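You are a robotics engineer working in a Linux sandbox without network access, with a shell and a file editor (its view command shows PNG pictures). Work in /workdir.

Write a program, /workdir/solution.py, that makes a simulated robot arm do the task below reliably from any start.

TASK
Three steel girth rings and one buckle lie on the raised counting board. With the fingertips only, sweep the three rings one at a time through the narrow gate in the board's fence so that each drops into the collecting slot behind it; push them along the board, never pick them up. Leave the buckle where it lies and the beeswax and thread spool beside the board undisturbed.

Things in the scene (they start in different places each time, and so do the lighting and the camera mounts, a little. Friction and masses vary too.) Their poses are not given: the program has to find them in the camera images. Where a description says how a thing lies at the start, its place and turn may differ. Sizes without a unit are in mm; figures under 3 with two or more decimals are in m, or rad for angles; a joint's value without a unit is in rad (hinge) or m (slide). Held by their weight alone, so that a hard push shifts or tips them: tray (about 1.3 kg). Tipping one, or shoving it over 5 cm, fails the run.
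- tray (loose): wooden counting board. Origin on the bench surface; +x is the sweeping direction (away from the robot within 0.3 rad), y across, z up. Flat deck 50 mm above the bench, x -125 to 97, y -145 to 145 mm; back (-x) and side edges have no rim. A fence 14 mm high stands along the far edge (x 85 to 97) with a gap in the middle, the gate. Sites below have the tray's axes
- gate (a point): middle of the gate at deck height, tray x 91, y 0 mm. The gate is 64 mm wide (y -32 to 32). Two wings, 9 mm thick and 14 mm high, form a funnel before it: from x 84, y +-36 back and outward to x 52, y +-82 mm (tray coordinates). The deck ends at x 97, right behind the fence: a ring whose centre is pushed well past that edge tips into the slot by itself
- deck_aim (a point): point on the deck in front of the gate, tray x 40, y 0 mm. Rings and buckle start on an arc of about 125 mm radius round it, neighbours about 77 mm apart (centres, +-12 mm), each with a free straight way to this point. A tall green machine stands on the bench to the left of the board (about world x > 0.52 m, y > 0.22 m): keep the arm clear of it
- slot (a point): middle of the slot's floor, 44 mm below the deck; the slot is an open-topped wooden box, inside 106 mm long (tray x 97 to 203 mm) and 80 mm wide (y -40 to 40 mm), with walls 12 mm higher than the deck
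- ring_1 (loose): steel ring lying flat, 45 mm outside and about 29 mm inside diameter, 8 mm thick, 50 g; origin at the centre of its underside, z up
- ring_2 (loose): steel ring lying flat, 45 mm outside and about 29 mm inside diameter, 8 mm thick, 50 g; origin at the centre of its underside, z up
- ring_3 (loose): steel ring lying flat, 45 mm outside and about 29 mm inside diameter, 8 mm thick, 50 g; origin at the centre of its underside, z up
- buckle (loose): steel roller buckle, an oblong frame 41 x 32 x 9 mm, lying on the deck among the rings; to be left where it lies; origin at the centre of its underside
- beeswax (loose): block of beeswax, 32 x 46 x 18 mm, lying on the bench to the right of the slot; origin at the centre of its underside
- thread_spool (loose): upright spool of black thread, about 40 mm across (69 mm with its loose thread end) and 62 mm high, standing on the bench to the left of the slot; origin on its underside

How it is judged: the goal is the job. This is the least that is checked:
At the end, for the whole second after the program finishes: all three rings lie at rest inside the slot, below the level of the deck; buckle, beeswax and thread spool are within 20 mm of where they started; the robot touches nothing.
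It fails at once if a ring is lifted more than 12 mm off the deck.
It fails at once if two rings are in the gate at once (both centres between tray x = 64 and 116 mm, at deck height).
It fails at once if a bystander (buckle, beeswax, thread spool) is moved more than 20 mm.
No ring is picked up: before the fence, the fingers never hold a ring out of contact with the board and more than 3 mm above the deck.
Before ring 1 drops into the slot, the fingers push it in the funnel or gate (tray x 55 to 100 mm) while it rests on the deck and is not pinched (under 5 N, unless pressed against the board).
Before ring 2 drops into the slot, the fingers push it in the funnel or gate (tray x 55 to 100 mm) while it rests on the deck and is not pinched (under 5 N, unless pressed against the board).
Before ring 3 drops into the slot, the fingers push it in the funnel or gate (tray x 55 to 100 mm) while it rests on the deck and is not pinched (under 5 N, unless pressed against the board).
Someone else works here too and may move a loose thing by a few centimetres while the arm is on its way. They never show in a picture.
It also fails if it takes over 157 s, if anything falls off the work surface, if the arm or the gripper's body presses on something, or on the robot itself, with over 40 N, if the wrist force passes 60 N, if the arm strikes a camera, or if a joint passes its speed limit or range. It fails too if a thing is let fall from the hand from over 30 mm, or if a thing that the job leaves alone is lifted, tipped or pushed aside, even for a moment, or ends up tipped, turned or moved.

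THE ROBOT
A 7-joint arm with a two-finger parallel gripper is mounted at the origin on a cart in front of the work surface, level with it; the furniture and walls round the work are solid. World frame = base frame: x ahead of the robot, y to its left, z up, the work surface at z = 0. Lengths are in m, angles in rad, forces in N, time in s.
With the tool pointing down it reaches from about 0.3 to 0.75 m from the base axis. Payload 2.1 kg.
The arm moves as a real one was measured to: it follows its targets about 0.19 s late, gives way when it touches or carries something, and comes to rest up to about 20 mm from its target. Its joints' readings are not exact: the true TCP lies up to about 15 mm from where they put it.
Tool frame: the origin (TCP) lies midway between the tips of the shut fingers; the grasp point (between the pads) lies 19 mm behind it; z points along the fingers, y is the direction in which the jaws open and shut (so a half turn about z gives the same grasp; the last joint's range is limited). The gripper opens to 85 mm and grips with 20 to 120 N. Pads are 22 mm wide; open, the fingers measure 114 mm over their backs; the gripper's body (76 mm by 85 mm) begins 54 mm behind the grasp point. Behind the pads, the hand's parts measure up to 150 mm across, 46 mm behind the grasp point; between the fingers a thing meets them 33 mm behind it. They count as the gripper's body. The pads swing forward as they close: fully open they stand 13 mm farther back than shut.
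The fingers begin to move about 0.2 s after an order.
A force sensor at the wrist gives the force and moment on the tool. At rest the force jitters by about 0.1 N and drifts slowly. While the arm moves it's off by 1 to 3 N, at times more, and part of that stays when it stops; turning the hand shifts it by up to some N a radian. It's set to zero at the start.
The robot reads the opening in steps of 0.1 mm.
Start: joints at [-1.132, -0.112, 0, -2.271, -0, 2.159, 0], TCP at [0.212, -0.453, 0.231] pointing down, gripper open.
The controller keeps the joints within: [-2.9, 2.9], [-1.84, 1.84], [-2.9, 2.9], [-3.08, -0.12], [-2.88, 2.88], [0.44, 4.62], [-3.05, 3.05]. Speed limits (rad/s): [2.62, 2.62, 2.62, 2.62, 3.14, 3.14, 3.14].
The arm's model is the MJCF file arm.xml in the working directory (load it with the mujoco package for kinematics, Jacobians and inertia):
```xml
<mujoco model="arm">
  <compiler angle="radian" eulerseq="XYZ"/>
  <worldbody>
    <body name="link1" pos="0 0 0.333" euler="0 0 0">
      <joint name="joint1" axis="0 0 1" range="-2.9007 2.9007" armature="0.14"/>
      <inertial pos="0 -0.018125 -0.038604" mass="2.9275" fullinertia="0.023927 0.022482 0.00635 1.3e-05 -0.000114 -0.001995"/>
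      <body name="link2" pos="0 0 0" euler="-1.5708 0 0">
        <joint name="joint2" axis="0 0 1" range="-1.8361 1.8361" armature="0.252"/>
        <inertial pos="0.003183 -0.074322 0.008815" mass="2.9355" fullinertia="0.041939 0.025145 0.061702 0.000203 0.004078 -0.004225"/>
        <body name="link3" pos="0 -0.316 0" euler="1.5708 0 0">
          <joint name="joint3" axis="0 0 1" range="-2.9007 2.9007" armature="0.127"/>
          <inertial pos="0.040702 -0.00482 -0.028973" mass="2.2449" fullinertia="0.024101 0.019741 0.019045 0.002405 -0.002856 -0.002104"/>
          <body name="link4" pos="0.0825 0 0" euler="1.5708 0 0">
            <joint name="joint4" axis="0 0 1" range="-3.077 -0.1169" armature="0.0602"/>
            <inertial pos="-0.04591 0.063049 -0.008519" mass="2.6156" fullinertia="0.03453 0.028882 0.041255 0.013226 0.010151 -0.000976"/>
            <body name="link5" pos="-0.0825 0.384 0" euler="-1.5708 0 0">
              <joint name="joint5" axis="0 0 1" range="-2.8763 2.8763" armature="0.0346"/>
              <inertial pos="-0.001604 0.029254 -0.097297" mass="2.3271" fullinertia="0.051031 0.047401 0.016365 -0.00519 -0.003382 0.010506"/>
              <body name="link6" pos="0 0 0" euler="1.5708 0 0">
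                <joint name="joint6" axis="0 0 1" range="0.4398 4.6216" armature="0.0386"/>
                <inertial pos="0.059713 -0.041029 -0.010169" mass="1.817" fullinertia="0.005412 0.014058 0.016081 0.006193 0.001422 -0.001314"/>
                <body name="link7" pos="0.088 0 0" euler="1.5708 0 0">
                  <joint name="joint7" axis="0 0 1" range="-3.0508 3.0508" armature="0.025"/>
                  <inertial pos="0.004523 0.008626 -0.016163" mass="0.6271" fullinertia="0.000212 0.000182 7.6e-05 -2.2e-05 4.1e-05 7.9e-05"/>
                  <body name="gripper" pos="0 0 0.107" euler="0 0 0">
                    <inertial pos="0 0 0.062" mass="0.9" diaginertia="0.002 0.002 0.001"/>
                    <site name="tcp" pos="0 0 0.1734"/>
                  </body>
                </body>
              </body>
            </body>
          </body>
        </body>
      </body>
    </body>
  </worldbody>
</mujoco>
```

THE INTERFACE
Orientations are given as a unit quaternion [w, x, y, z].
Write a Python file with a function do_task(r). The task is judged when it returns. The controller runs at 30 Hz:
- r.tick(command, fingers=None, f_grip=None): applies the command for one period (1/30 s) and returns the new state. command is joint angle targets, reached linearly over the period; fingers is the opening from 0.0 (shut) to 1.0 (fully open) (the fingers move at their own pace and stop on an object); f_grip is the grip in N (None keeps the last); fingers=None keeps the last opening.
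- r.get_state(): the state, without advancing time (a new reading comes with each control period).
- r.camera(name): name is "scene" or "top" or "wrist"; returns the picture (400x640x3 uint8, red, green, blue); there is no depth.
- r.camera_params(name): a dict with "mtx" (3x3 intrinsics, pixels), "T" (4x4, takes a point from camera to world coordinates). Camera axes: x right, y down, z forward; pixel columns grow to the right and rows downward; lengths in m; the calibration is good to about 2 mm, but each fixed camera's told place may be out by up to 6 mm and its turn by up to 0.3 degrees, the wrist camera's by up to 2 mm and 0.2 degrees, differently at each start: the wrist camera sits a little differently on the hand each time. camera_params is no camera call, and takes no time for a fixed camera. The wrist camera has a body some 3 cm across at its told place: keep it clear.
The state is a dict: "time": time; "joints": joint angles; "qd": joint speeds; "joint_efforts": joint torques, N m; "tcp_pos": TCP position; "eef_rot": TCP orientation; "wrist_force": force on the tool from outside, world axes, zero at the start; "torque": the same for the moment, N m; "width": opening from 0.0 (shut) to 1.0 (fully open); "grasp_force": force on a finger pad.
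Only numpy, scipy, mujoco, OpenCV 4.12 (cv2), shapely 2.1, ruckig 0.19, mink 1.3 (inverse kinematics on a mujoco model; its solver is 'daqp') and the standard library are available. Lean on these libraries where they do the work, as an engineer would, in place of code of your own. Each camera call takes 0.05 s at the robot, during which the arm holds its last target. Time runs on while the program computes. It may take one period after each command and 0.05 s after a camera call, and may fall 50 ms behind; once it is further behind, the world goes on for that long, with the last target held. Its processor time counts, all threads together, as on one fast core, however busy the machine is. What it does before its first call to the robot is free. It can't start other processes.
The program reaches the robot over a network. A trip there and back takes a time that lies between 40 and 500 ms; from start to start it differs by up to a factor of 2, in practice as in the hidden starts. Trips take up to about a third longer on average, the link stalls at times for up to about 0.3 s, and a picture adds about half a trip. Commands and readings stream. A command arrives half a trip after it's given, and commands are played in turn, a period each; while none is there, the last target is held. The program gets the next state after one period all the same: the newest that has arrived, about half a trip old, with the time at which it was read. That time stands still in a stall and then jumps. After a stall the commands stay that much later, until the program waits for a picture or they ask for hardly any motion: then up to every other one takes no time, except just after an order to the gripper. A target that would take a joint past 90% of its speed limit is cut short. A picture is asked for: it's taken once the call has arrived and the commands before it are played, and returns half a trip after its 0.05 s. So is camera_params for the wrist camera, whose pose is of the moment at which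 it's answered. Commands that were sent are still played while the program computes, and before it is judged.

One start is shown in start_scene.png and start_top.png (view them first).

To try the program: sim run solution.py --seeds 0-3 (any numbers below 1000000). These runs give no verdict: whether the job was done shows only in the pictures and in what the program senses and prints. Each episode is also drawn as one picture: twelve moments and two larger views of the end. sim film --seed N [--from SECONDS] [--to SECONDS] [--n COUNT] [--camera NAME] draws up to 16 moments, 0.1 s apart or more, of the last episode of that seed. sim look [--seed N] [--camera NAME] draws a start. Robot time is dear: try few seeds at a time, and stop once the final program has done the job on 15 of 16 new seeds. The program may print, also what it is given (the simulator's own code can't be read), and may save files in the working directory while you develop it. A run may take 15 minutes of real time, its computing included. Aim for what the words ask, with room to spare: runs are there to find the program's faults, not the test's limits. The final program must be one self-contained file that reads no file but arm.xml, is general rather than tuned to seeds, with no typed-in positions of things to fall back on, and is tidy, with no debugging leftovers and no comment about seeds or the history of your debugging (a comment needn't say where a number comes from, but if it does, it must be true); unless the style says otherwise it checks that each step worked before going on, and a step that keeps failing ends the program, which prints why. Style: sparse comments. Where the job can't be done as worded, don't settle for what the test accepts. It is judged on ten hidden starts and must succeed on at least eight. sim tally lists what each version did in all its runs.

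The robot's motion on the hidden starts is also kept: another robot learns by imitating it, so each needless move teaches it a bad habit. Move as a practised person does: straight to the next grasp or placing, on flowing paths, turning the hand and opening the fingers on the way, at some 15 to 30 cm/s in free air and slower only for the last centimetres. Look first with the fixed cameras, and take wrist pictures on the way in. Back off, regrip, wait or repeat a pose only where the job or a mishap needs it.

View /workdir/start_scene.png

View /workdir/start_top.png

```bash
cd /workdir; ls -la; sim --help; sim run --help; sim look --help; sim film --help; nproc; python -V
```

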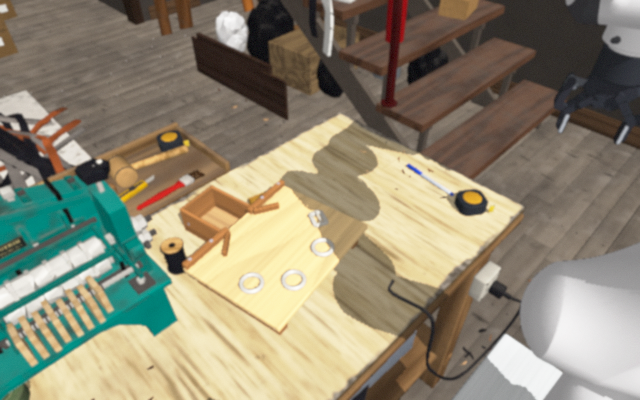

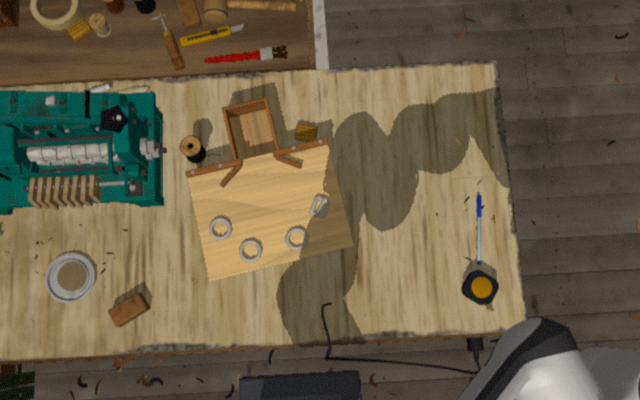

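```text
total 816
drwxr-xr-x  3 agent agent   4096 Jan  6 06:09 .
drwxr-xr-x 23 root  root    4096 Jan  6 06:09 ..
-rw-r--r--  1 agent agent   2518 Jan  1  1970 arm.xml
drwxr-xr-x  2 agent agent   4096 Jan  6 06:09 pics
-rw-r--r--  1 agent agent 399546 Jan  1  1970 start_scene.png
-rw-r--r--  1 agent agent 416646 Jan  1  1970 start_top.png
usage: sim [-h] {run,look,film,tally} ...

positional arguments:
  {run,look,film,tally}

options:
  -h, --help            show this help message and exit
usage: sim run [-h] [--seeds SEEDS] [--film] program

positional arguments:
  program

options:
  -h, --help     show this help message and exit
  --seeds SEEDS
  --film
usage: sim look [-h] [--seed SEED] [--camera CAMERA]

options:
  -h, --help       show this help message and exit
  --seed SEED
  --camera CAMERA
usage: sim film [-h] [--seed SEED] [--from START] [--to STOP] [--n N]
                [--camera CAMERA]

options:
  -h, --help       show this help message and exit
  --seed SEED
  --from START
  --to STOP
  --n N
  --camera CAMERA
4
Python 3.13.15
```

```bash
cd /workdir; mkdir -p data; cat > grab.py <<'E'
import numpy as np, cv2, pickle, time, os
def do_task(r):
    d={}
    s=r.get_state(); print(s)
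    for n in ("top","scene","wrist"):
        d[n]=r.camera(n); d[n+"_p"]=r.camera_params(n); print(n,r.get_state()["time"],d[n+"_p"])
    d["s"]=r.get_state()
    k=len(os.listdir("data"))
    pickle.dump(d,open(f"data/g{time.time():.3f}.pkl","wb"))
E
time sim run grab.py --seeds 0-7; ls data pics
```

```text
seed 0: ran (4.13 s)
  peaks (forces smoothed over 0.04 s; joint_speed as a share of its limit): {'wrist_N': 0.06, 'joint_speed': 0.0}
  printed:
    {'time': 0.0, 'joints': array([-1.13200444e+00, -1.02406303e-01,  8.40268019e-06, -2.26996323e+00,
           -2.03919410e-07,  2.15931093e+00,  8.01238789e-06]), 'qd': array([-0.00140909, -0.00076618, -0.00122084,  0.00022385,  0.00058978,
            0.00247131,  0.00159589]), 'joint_efforts': array([-3.64583131e-03, -2.83357045e+01, -9.87162447e-02,  2.35273139e+01,
            6.63491783e-01,  2.58355803e+00, -3.96092256e-02]), 'tcp_pos': array([ 0.21218904, -0.45212463,  0.22710796]), 'eef_rot': array([-0.00221054,  0.84404452, -0.53625726, -0.00348031]), 'wrist_force': array([0., 0., 0.]), 'torque': array([-0.00190081, -0.00122952, -0.00285913]), 'grasp_force': 0.0, 'width': 0.9996604215456675}
    top 0.525 {'mtx': array([[662.7220017 ,   0.        , 320.4805177 ],
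           [  0.        , 662.7220017 , 186.80806198],
           [  0.        ,   0.        ,   1.        ]]), 'T': array([[-4.68957600e-03, -9.79952198e-01,  1.99177551e-01,
             3.18881627e-01],
           [-9.99988529e-01,  4.40153400e-03, -1.88891411e-03,
            -6.89925723e-02],
           [ 9.74358776e-04, -1.99184124e-01, -9.79961599e-01,
             1.34987576e+00],
           [ 0.00000000e+00,  0.00000000e+00,  0.00000000e+00,
             1.00000000e+00]])}
    scene 1.3583 {'mtx': array([[457.25909345,   0.        , 313.18868668],
           [  0.        , 457.25909345, 199.84902546],
           [  0.        ,   0.        ,   1.        ]]), 'T': array([[-0.68782002, -0.4846903 ,  0.54035074,  0.05488156],
           [-0.72559237,  0.4800931 , -0.492977  ,  0.347501  ],
           [-0.02047749, -0.73115383, -0.68190523,  0.68101415],
           [ 0.        ,  0.        ,  0.        ,  1.        ]])}
    wrist 2.6 {'mtx': array([[371.62102115,   0.        , 315.14067622],
           [  0.        , 371.62102115, 204.86177124],
           [  0.        ,   0.        ,   1.        ]]), 'T': array([[ 9.05278122e-01,  4.10358636e-01,  1.09896821e-01,
             1.71345137e-01],
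           [ 4.24819183e-01, -8.74722812e-01, -2.33213772e-01,
            -3.98390271e-01],
           [ 4.27970557e-04,  2.57809603e-01, -9.66195645e-01,
             3.69324678e-01],
           [ 0.00000000e+00,  0.00000000e+00,  0.00000000e+00,
             1.00000000e+00]])}
seed 1: ran (4.33 s)
  peaks (forces smoothed over 0.04 s; joint_speed as a share of its limit): {'wrist_N': 0.06, 'joint_speed': 0.0}
  printed:
    {'time': 0.0, 'joints': array([-1.13199917e+00, -1.02401471e-01,  1.04922493e-06, -2.26996848e+00,
            1.28559539e-06,  2.15932488e+00, -2.40978155e-06]), 'qd': array([-0.00119272, -0.00021669,  0.00160206,  0.00150385,  0.00077551,
            0.00134821,  0.00201978]), 'joint_efforts': array([-3.00224764e-03, -2.83309156e+01, -9.64140585e-02,  2.35330145e+01,
            6.67757651e-01,  2.58539729e+00, -3.96842064e-02]), 'tcp_pos': array([ 0.21218893, -0.45212596,  0.22710439]), 'eef_rot': array([-0.00221036,  0.84404655, -0.53625408, -0.00347813]), 'wrist_force': array([0., 0., 0.]), 'torque': array([ 0.00282141, -0.00645526,  0.00190986]), 'grasp_force': 0.0, 'width': 0.9996604215456675}
    top 0.55 {'mtx': array([[662.7220017 ,   0.        , 320.4805177 ],
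           [  0.        , 662.7220017 , 186.80806198],
           [  0.        ,   0.        ,   1.        ]]), 'T': array([[-0.01902749, -0.98436557,  0.17510675,  0.31865786],
           [-0.99981325,  0.0181414 , -0.00665975, -0.07968317],
           [ 0.00337895, -0.17520077, -0.98452693,  1.345392  ],
           [ 0.        ,  0.        ,  0.        ,  1.        ]])}
    scene 1.3917 {'mtx': array([[457.25909345,   0.        , 313.18868668],
           [  0.        , 457.25909345, 199.84902546],
           [  0.        ,   0.        ,   1.        ]]), 'T': array([[-0.64701786, -0.51611509,  0.56124246,  0.07105266],
           [-0.7624593 ,  0.44265342, -0.47192559,  0.36588584],
           [-0.00486797, -0.73326882, -0.67992142,  0.68368329],
           [ 0.        ,  0.        ,  0.        ,  1.        ]])}
    wrist 2.7667 {'mtx': array([[371.62102115,   0.        , 315.14067622],
           [  0.        , 371.62102115, 204.86177124],
           [  0.        ,   0.        ,   1.        ]]), 'T': array([[ 9.05278061e-01,  4.10358777e-01,  1.09896799e-01,
             1.71343402e-01],
           [ 4.24819314e-01, -8.74722763e-01, -2.33213717e-01,
            -3.98390866e-01],
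           [ 4.27936145e-04,  2.57809545e-01, -9.66195661e-01,
             3.69324628e-01],
           [ 0.00000000e+00,  0.00000000e+00,  0.00000000e+00,
             1.00000000e+00]])}
seed 2: ran (3.85 s)
  peaks (forces smoothed over 0.04 s; joint_speed as a share of its limit): {'wrist_N': 0.06, 'joint_speed': 0.0}
  printed:
    {'time': 0.0, 'joints': array([-1.13199207e+00, -1.02401290e-01,  4.44050751e-06, -2.26996372e+00,
           -4.45113687e-06,  2.15932911e+00,  1.10425620e-06]), 'qd': array([ 0.00099285,  0.00037365,  0.00089124, -0.00085483,  0.00059285,
            0.00059325,  0.00156242]), 'joint_efforts': array([-3.73222442e-03, -2.83353113e+01, -1.03571409e-01,  2.35272617e+01,
            6.64803746e-01,  2.58388304e+00, -4.47891496e-02]), 'tcp_pos': array([ 0.21219404, -0.45212711,  0.2271068 ]), 'eef_rot': array([-0.00220582,  0.84404929, -0.5362498 , -0.0034758 ]), 'wrist_force': array([0., 0., 0.]), 'torque': array([ 0.00071056,  0.00370705, -0.002019  ]), 'grasp_force': 0.0, 'width': 0.9996604215456675}
    top 0.45 {'mtx': array([[662.7220017 ,   0.        , 320.4805177 ],
           [  0.        , 662.7220017 , 186.80806198],
           [  0.        ,   0.        ,   1.        ]]), 'T': array([[-0.02892882, -0.98051456,  0.19430471,  0.30492978],
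           [-0.9995454 ,  0.03002732,  0.00270995, -0.08720773],
           [-0.00849159, -0.19413799, -0.98093748,  1.37426098],
           [ 0.        ,  0.        ,  0.        ,  1.        ]])}
    scene 1.1167 {'mtx': array([[457.25909345,   0.        , 313.18868668],
           [  0.        , 457.25909345, 199.84902546],
           [  0.        ,   0.        ,   1.        ]]), 'T': array([[-6.58571788e-01, -5.14892923e-01,  5.48788191e-01,
             5.02165999e-02],
           [-7.52517888e-01,  4.50449480e-01, -4.80429073e-01,
             3.47201033e-01],
           [ 1.68174924e-04, -7.29369964e-01, -6.84119454e-01,
             6.89606312e-01],
           [ 0.00000000e+00,  0.00000000e+00,  0.00000000e+00,
             1.00000000e+00]])}
    wrist 2.2417 {'mtx': array([[371.62102115,   0.        , 315.14067622],
           [  0.        , 371.62102115, 204.86177124],
           [  0.        ,   0.        ,   1.        ]]), 'T': array([[ 9.05278154e-01,  4.10358560e-01,  1.09896838e-01,
             1.71342277e-01],
           [ 4.24819114e-01, -8.74722889e-01, -2.33213610e-01,
            -3.98392362e-01],
           [ 4.28078594e-04,  2.57809464e-01, -9.66195682e-01,
             3.69324804e-01],
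           [ 0.00000000e+00,  0.00000000e+00,  0.00000000e+00,
             1.00000000e+00]])}
seed 3: ran (3.68 s)
  peaks (forces smoothed over 0.04 s; joint_speed as a share of its limit): {'wrist_N': 0.06, 'joint_speed': 0.0}
  printed:
    {'time': 0.0, 'joints': array([-1.13199718e+00, -1.02402239e-01, -8.25981822e-07, -2.26996432e+00,
            8.38228955e-06,  2.15932210e+00,  2.76693524e-06]), 'qd': array([ 0.00022052,  0.00066567, -0.00028745, -0.00051033, -0.00012398,
           -0.00067516,  0.00136946]), 'joint_efforts': array([ 1.12973064e-03, -2.83332662e+01, -1.01071191e-01,  2.35228882e+01,
            6.64679244e-01,  2.58666262e+00, -3.86847480e-02]), 'tcp_pos': array([ 0.21219065, -0.45212635,  0.2271064 ]), 'eef_rot': array([-0.00221234,  0.84404414, -0.53625789, -0.0034756 ]), 'wrist_force': array([0., 0., 0.]), 'torque': array([-0.00187777, -0.00261044, -0.00399182]), 'grasp_force': 0.0, 'width': 0.9996604215456675}
    top 0.4583 {'mtx': array([[662.7220017 ,   0.        , 320.4805177 ],
           [  0.        , 662.7220017 , 186.80806198],
           [  0.        ,   0.        ,   1.        ]]), 'T': array([[-0.01230109, -0.98321585,  0.18203096,  0.32018009],
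           [-0.99991139,  0.01302167,  0.0027639 , -0.08763385],
           [-0.00508786, -0.18198083, -0.98328892,  1.36917788],
           [ 0.        ,  0.        ,  0.        ,  1.        ]])}
    scene 1.0833 {'mtx': array([[457.25909345,   0.        , 313.18868668],
           [  0.        , 457.25909345, 199.84902546],
           [  0.        ,   0.        ,   1.        ]]), 'T': array([[-0.63785123, -0.53464034,  0.55435143,  0.05976958],
           [-0.76995728,  0.42617897, -0.47490764,  0.35887717],
           [ 0.01765187, -0.72974735, -0.68348901,  0.69387032],
           [ 0.        ,  0.        ,  0.        ,  1.        ]])}
    wrist 2.1833 {'mtx': array([[371.62102115,   0.        , 315.14067622],
           [  0.        , 371.62102115, 204.86177124],
           [  0.        ,   0.        ,   1.        ]]), 'T': array([[ 9.05278176e-01,  4.10358575e-01,  1.09896608e-01,
             1.71344089e-01],
           [ 4.24819069e-01, -8.74722902e-01, -2.33213643e-01,
            -3.98390438e-01],
           [ 4.27861303e-04,  2.57809396e-01, -9.66195701e-01,
             3.69324516e-01],
           [ 0.00000000e+00,  0.00000000e+00,  0.00000000e+00,
             1.00000000e+00]])}
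seed 4: ran (4.51 s)
  peaks (forces smoothed over 0.04 s; joint_speed as a share of its limit): {'wrist_N': 0.06, 'joint_speed': 0.0}
  printed:
    {'time': 0.0, 'joints': array([-1.13199792e+00, -1.02401249e-01,  2.95154513e-06, -2.26996010e+00,
            2.38550919e-06,  2.15932174e+00, -8.67544344e-06]), 'qd': array([-3.57281083e-04, -8.10448926e-04, -6.74726450e-04,  5.72802148e-04,
            4.43487861e-04, -7.12797010e-05,  1.36562861e-03]), 'joint_efforts': array([-2.01365393e-03, -2.83391869e+01, -1.02821201e-01,  2.35281399e+01,
            6.62500726e-01,  2.59018749e+00, -4.59492536e-02]), 'tcp_pos': array([ 0.21219166, -0.45212766,  0.22710778]), 'eef_rot': array([-0.00220932,  0.84404892, -0.53625037, -0.00347581]), 'wrist_force': array([0., 0., 0.]), 'torque': array([ 0.00741448, -0.00532539,  0.0079623 ]), 'grasp_force': 0.0, 'width': 0.9996604215456675}
    top 0.5417 {'mtx': array([[662.7220017 ,   0.        , 320.4805177 ],
           [  0.        , 662.7220017 , 186.80806198],
           [  0.        ,   0.        ,   1.        ]]), 'T': array([[-0.07422819, -0.97681191,  0.20081998,  0.32084793],
           [-0.99722419,  0.07388519, -0.00921325, -0.08147644],
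           [-0.00583801, -0.20094642, -0.97958484,  1.34198974],
           [ 0.        ,  0.        ,  0.        ,  1.        ]])}
    scene 1.5583 {'mtx': array([[457.25909345,   0.        , 313.18868668],
           [  0.        , 457.25909345, 199.84902546],
           [  0.        ,   0.        ,   1.        ]]), 'T': array([[-0.66342167, -0.51818695,  0.53977215,  0.06625774],
           [-0.74822153,  0.45362506, -0.48413722,  0.36968681],
           [ 0.00601941, -0.72505627, -0.68866333,  0.70533823],
           [ 0.        ,  0.        ,  0.        ,  1.        ]])}
    wrist 2.975 {'mtx': array([[371.62102115,   0.        , 315.14067622],
           [  0.        , 371.62102115, 204.86177124],
           [  0.        ,   0.        ,   1.        ]]), 'T': array([[ 9.05278146e-01,  4.10358597e-01,  1.09896769e-01,
             1.71342942e-01],
           [ 4.24819132e-01, -8.74722833e-01, -2.33213789e-01,
            -3.98390916e-01],
           [ 4.27929724e-04,  2.57809596e-01, -9.66195647e-01,
             3.69324578e-01],
           [ 0.00000000e+00,  0.00000000e+00,  0.00000000e+00,
             1.00000000e+00]])}
seed 5: ran (3.88 s)
  peaks (forces smoothed over 0.04 s; joint_speed as a share of its limit): {'wrist_N': 0.06, 'joint_speed': 0.0}
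  printed:
    {'time': 0.0, 'joints': array([-1.13199679e+00, -1.02406840e-01,  1.58049070e-06, -2.26997236e+00,
            3.38717062e-06,  2.15931512e+00, -1.02724715e-05]), 'qd': array([-0.00065521, -0.00146496,  0.00045448,  0.00020078,  0.00052821,
           -0.00164101,  0.00050778]), 'joint_efforts': array([-1.62267122e-05, -2.83403500e+01, -9.84321220e-02,  2.35206839e+01,
            6.61636562e-01,  2.58269373e+00, -3.76549586e-02]), 'tcp_pos': array([ 0.21218896, -0.45212171,  0.22710448]), 'eef_rot': array([-0.0022133 ,  0.84404911, -0.53625002, -0.00348116]), 'wrist_force': array([0., 0., 0.]), 'torque': array([-0.00062661,  0.00167723,  0.00268862]), 'grasp_force': 0.0, 'width': 0.9996604215456675}
    top 0.5417 {'mtx': array([[662.7220017 ,   0.        , 320.4805177 ],
           [  0.        , 662.7220017 , 186.80806198],
           [  0.        ,   0.        ,   1.        ]]), 'T': array([[-0.03735736, -0.97781382,  0.20611781,  0.29526705],
           [-0.99929603,  0.03726515, -0.00433094, -0.08129191],
           [-0.00344615, -0.2061345 , -0.9785176 ,  1.37199794],
           [ 0.        ,  0.        ,  0.        ,  1.        ]])}
    scene 1.225 {'mtx': array([[457.25909345,   0.        , 313.18868668],
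           [  0.        , 457.25909345, 199.84902546],
           [  0.        ,   0.        ,   1.        ]]), 'T': array([[-0.65165322, -0.49183298,  0.57744991,  0.06178431],
           [-0.75846544,  0.43139042, -0.48850024,  0.37516078],
           [-0.00884583, -0.75630856, -0.65415527,  0.68228112],
           [ 0.        ,  0.        ,  0.        ,  1.        ]])}
    wrist 2.3667 {'mtx': array([[371.62102115,   0.        , 315.14067622],
           [  0.        , 371.62102115, 204.86177124],
           [  0.        ,   0.        ,   1.        ]]), 'T': array([[ 9.05278130e-01,  4.10358700e-01,  1.09896515e-01,
             1.71343369e-01],
           [ 4.24819166e-01, -8.74722847e-01, -2.33213674e-01,
            -3.98391900e-01],
           [ 4.27732731e-04,  2.57809385e-01, -9.66195704e-01,
             3.69324825e-01],
           [ 0.00000000e+00,  0.00000000e+00,  0.00000000e+00,
             1.00000000e+00]])}
seed 6: ran (3.39 s)
  peaks (forces smoothed over 0.04 s; joint_speed as a share of its limit): {'wrist_N': 0.06, 'joint_speed': 0.0}
  printed:
    {'time': 0.0, 'joints': array([-1.13200491e+00, -1.02407706e-01,  1.39003851e-06, -2.26996659e+00,
           -6.20346696e-06,  2.15932820e+00, -1.14935565e-06]), 'qd': array([ 0.00016805, -0.00092628, -0.00046761,  0.00068224,  0.00017716,
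           -0.00016168,  0.00150575]), 'joint_efforts': array([ 2.04754342e-03, -2.83311638e+01, -9.85118716e-02,  2.35281730e+01,
            6.59520481e-01,  2.58633775e+00, -4.30277047e-02]), 'tcp_pos': array([ 0.21218626, -0.45212988,  0.22710864]), 'eef_rot': array([-0.00220466,  0.84404591, -0.53625514, -0.00347497]), 'wrist_force': array([0., 0., 0.]), 'torque': array([0.00326195, 0.00118706, 0.00151292]), 'grasp_force': 0.0, 'width': 0.9996604215456675}
    top 0.3583 {'mtx': array([[662.7220017 ,   0.        , 320.4805177 ],
           [  0.        , 662.7220017 , 186.80806198],
           [  0.        ,   0.        ,   1.        ]]), 'T': array([[ 2.35346367e-02, -9.81416368e-01,  1.90441682e-01,
             3.03047111e-01],
           [-9.99722901e-01, -2.30099606e-02,  4.96615684e-03,
            -1.00015566e-01],
           [-4.91812013e-04, -1.90505787e-01, -9.81685949e-01,
             1.37289609e+00],
           [ 0.00000000e+00,  0.00000000e+00,  0.00000000e+00,
             1.00000000e+00]])}
    scene 0.95 {'mtx': array([[457.25909345,   0.        , 313.18868668],
           [  0.        , 457.25909345, 199.84902546],
           [  0.        ,   0.        ,   1.        ]]), 'T': array([[-0.67695137, -0.49048111,  0.54878514,  0.07260783],
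           [-0.73582696,  0.46840505, -0.48903517,  0.37537367],
           [-0.01719122, -0.73486392, -0.67799666,  0.70636342],
           [ 0.        ,  0.        ,  0.        ,  1.        ]])}
    wrist 1.9167 {'mtx': array([[371.62102115,   0.        , 315.14067622],
           [  0.        , 371.62102115, 204.86177124],
           [  0.        ,   0.        ,   1.        ]]), 'T': array([[ 9.05278067e-01,  4.10358779e-01,  1.09896743e-01,
             1.71343587e-01],
           [ 4.24819301e-01, -8.74722733e-01, -2.33213857e-01,
            -3.98390571e-01],
           [ 4.27825504e-04,  2.57809647e-01, -9.66195634e-01,
             3.69324551e-01],
           [ 0.00000000e+00,  0.00000000e+00,  0.00000000e+00,
             1.00000000e+00]])}
seed 7: ran (3.46 s)
  peaks (forces smoothed over 0.04 s; joint_speed as a share of its limit): {'wrist_N': 0.06, 'joint_speed': 0.0}
  printed:
    {'time': 0.0, 'joints': array([-1.13200298e+00, -1.02401069e-01,  2.66554420e-07, -2.26997439e+00,
            2.42801538e-06,  2.15931683e+00, -1.42651698e-06]), 'qd': array([ 1.37491177e-04, -2.35237092e-05,  1.21875918e-03, -6.24120793e-04,
            4.21248658e-04,  8.03959031e-04,  8.11552347e-04]), 'joint_efforts': array([ 6.18046243e-03, -2.83386319e+01, -1.06476508e-01,  2.35326046e+01,
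            6.62148621e-01,  2.57840950e+00, -3.92572535e-02]), 'tcp_pos': array([ 0.212185  , -0.45212246,  0.22710084]), 'eef_rot': array([-0.00221465,  0.84404486, -0.53625668, -0.00348391]), 'wrist_force': array([0., 0., 0.]), 'torque': array([-0.00398178,  0.00266654,  0.00722383]), 'grasp_force': 0.0, 'width': 0.9996604215456675}
    top 0.5 {'mtx': array([[662.7220017 ,   0.        , 320.4805177 ],
           [  0.        , 662.7220017 , 186.80806198],
           [  0.        ,   0.        ,   1.        ]]), 'T': array([[-0.01551518, -0.98298887,  0.18300862,  0.31997783],
           [-0.99957627,  0.01074013, -0.02705433, -0.07075755],
           [ 0.02462856, -0.18335083, -0.98273898,  1.34211318],
           [ 0.        ,  0.        ,  0.        ,  1.        ]])}
    scene 1.0333 {'mtx': array([[457.25909345,   0.        , 313.18868668],
           [  0.        , 457.25909345, 199.84902546],
           [  0.        ,   0.        ,   1.        ]]), 'T': array([[-0.65436224, -0.48573975,  0.57954029,  0.04095117],
           [-0.75611211,  0.4306596 , -0.49277458,  0.3541694 ],
           [-0.01022439, -0.76065051, -0.64908109,  0.67796785],
           [ 0.        ,  0.        ,  0.        ,  1.        ]])}
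    wrist 1.95 {'mtx': array([[371.62102115,   0.        , 315.14067622],
           [  0.        , 371.62102115, 204.86177124],
           [  0.        ,   0.        ,   1.        ]]), 'T': array([[ 9.05278190e-01,  4.10358538e-01,  1.09896628e-01,
             1.71341352e-01],
           [ 4.24819038e-01, -8.74722937e-01, -2.33213569e-01,
            -3.98390564e-01],
           [ 4.27921647e-04,  2.57809338e-01, -9.66195716e-01,
             3.69324264e-01],
           [ 0.00000000e+00,  0.00000000e+00,  0.00000000e+00,
             1.00000000e+00]])}
8 run
data:
g1799215808.960.pkl
g1799215809.312.pkl
g1799215809.717.pkl
g1799215809.874.pkl
g1799215819.872.pkl
g1799215820.171.pkl
g1799215820.297.pkl
g1799215821.028.pkl

pics:

real	0m25.664s
user	0m0.028s
sys	0m0.015s
```

```bash
cd /workdir; cat > v.py <<'E'
import pickle,glob,cv2,numpy as np
def rect(img,p,z=0.05,x0=0.3,x1=0.8,y0=-0.3,y1=0.25,s=1000):
    xs=x1-np.arange(int((x1-x0)*s))/s; ys=y1-np.arange(int((y1-y0)*s))/s
    X,Y=np.meshgrid(xs,ys,indexing='ij'); P=np.stack([X,Y,X*0+z],-1)
    T=p['T']; c=(P-T[:3,3])@T[:3,:3]; u=c@p['mtx'].T; u=(u[...,:2]/u[...,2:]).astype('f4')
    return cv2.remap(img,u[...,0],u[...,1],cv2.INTER_CUBIC)
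if __name__=="__main__":
  D=[pickle.load(open(f,'rb')) for f in sorted(glob.glob('data/g*.pkl'))]
  for n in ('top','scene'):
    I=[rect(d[n],d[n+'_p']) for d in D]
    cv2.imwrite(f'm_{n}.png',np.vstack([np.hstack(I[:4]),np.hstack(I[4:8])])[...,::-1])
  cv2.imwrite('m_w.png',D[0]['wrist'][...,::-1])
  import mujoco
  from scipy.spatial.transform import Rotation as R
  d=D[0];s=d['s'];T=np.eye(4);T[:3,:3]=R.from_quat(s['eef_rot'],scalar_first=True).as_matrix();T[:3,3]=s['tcp_pos']
  print(np.linalg.inv(T)@d['wrist_p']['T'])
E
python v.py
```

View /workdir/m_top.png

View /workdir/m_scene.png

View /workdir/m_w.png

```text
[[ 3.81727912e-05  9.64039692e-01  2.65758294e-01 -6.71668401e-02]
 [-9.99999909e-01  1.49495333e-04 -3.98657914e-04  1.41469450e-02]
 [-4.24051677e-04 -2.65758255e-01  9.64039610e-01 -1.41667712e-01]
 [ 0.00000000e+00  0.00000000e+00  0.00000000e+00  1.00000000e+00]]
```

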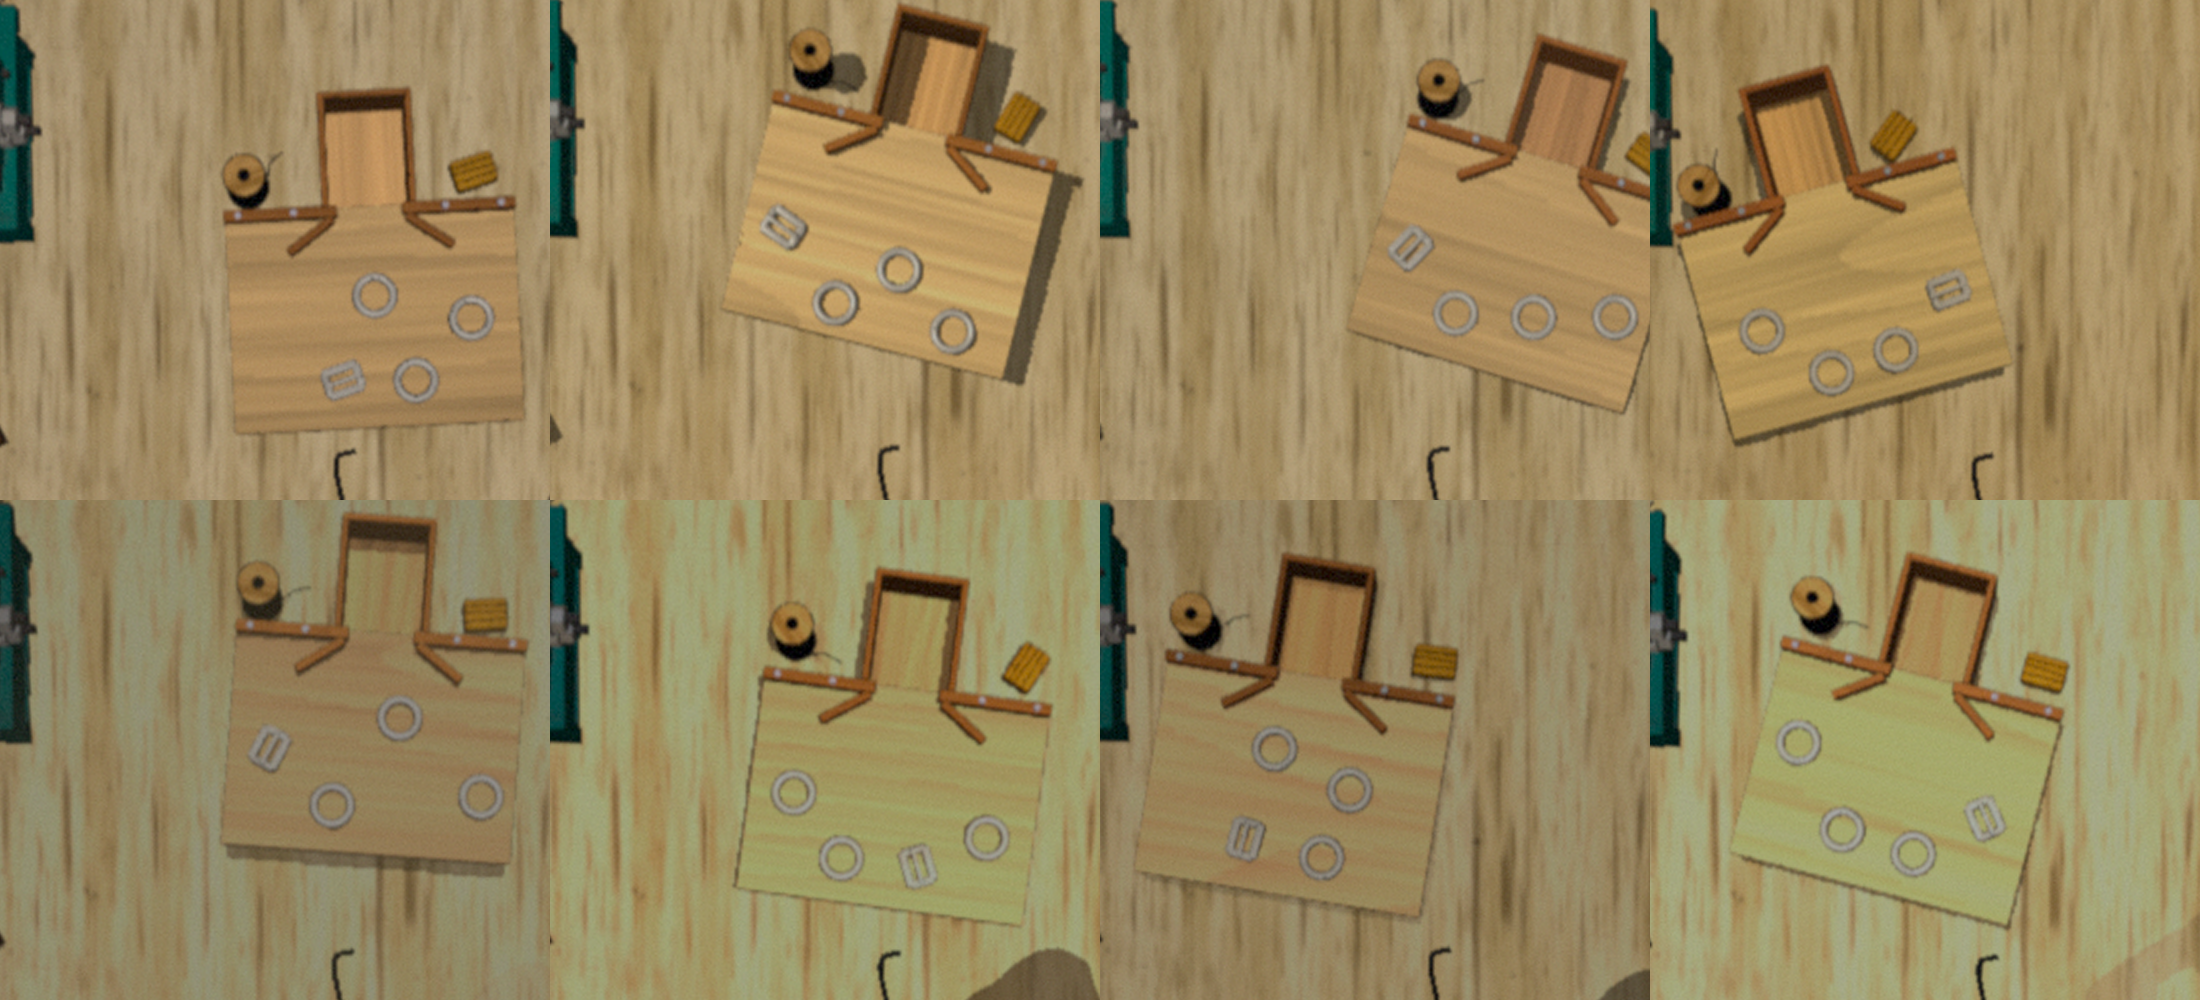

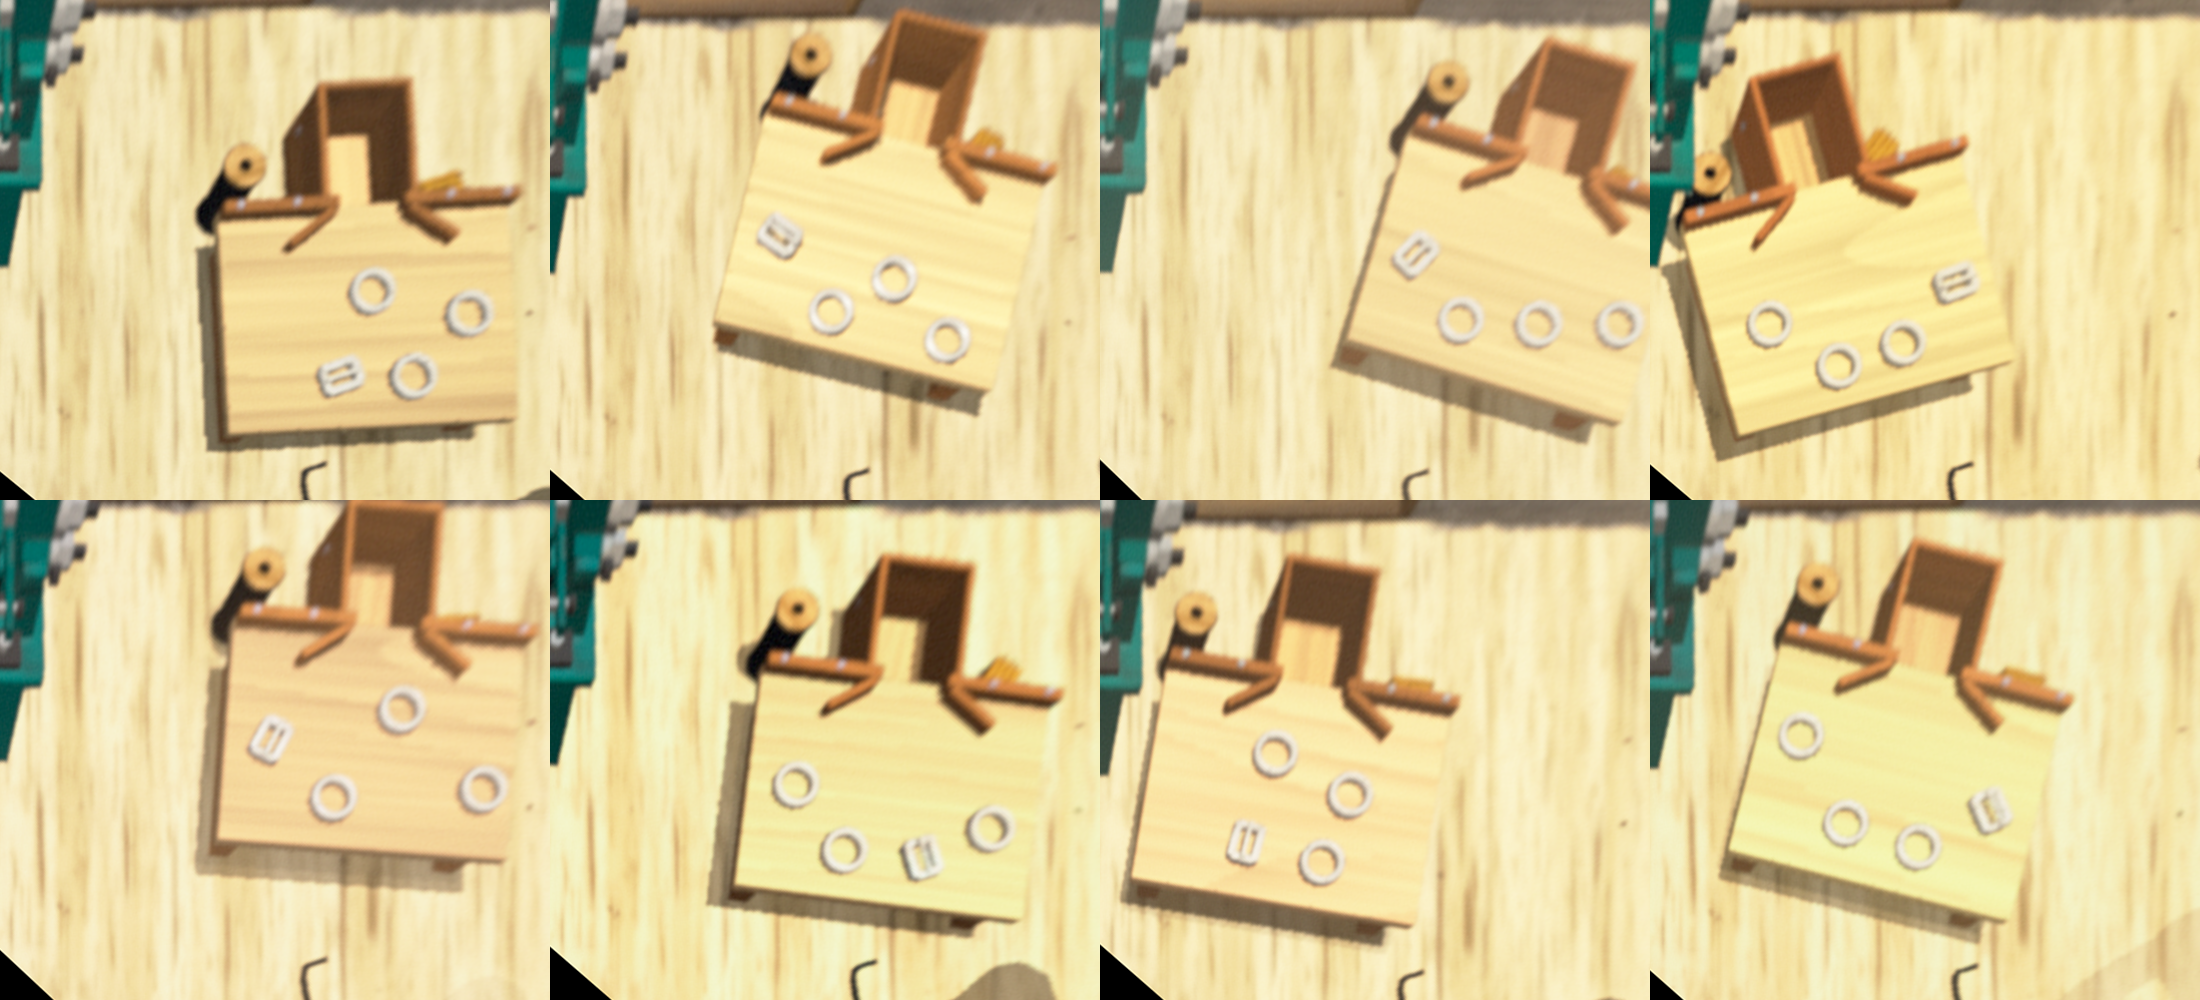

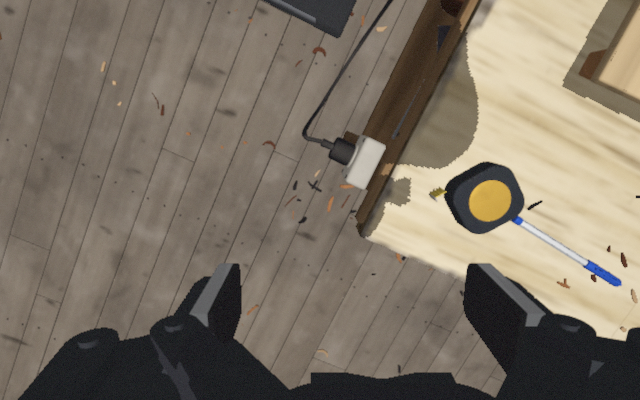

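```bash
cd /workdir; cat > v2.py <<'E'
from v import *
D=[pickle.load(open(f,'rb')) for f in sorted(glob.glob('data/g*.pkl'))]
A=[];B=[]
for d in D:
    I=np.log(rect(d['top'],d['top_p'],y0=-.35,y1=.2).astype('f4')+8)
    a=I[...,0]-I[...,1]; b=I[...,2]-(I[...,0]+I[...,1])/2
    A.append(np.clip((a-np.median(a))*400+60,0,255));B.append(np.clip((b-np.median(b))*250+100,0,255))
for n,I in(('a',A),('b',B)): cv2.imwrite(f'm_{n}.png',np.vstack([np.hstack(I[:4]),np.hstack(I[4:8])]))
E
python v2.py
```

View /workdir/m_a.png

View /workdir/m_b.png

```text
[ WARN:0@0.295] global loadsave.cpp:1063 imwrite_ Unsupported depth image for selected encoder is fallbacked to CV_8U.
```

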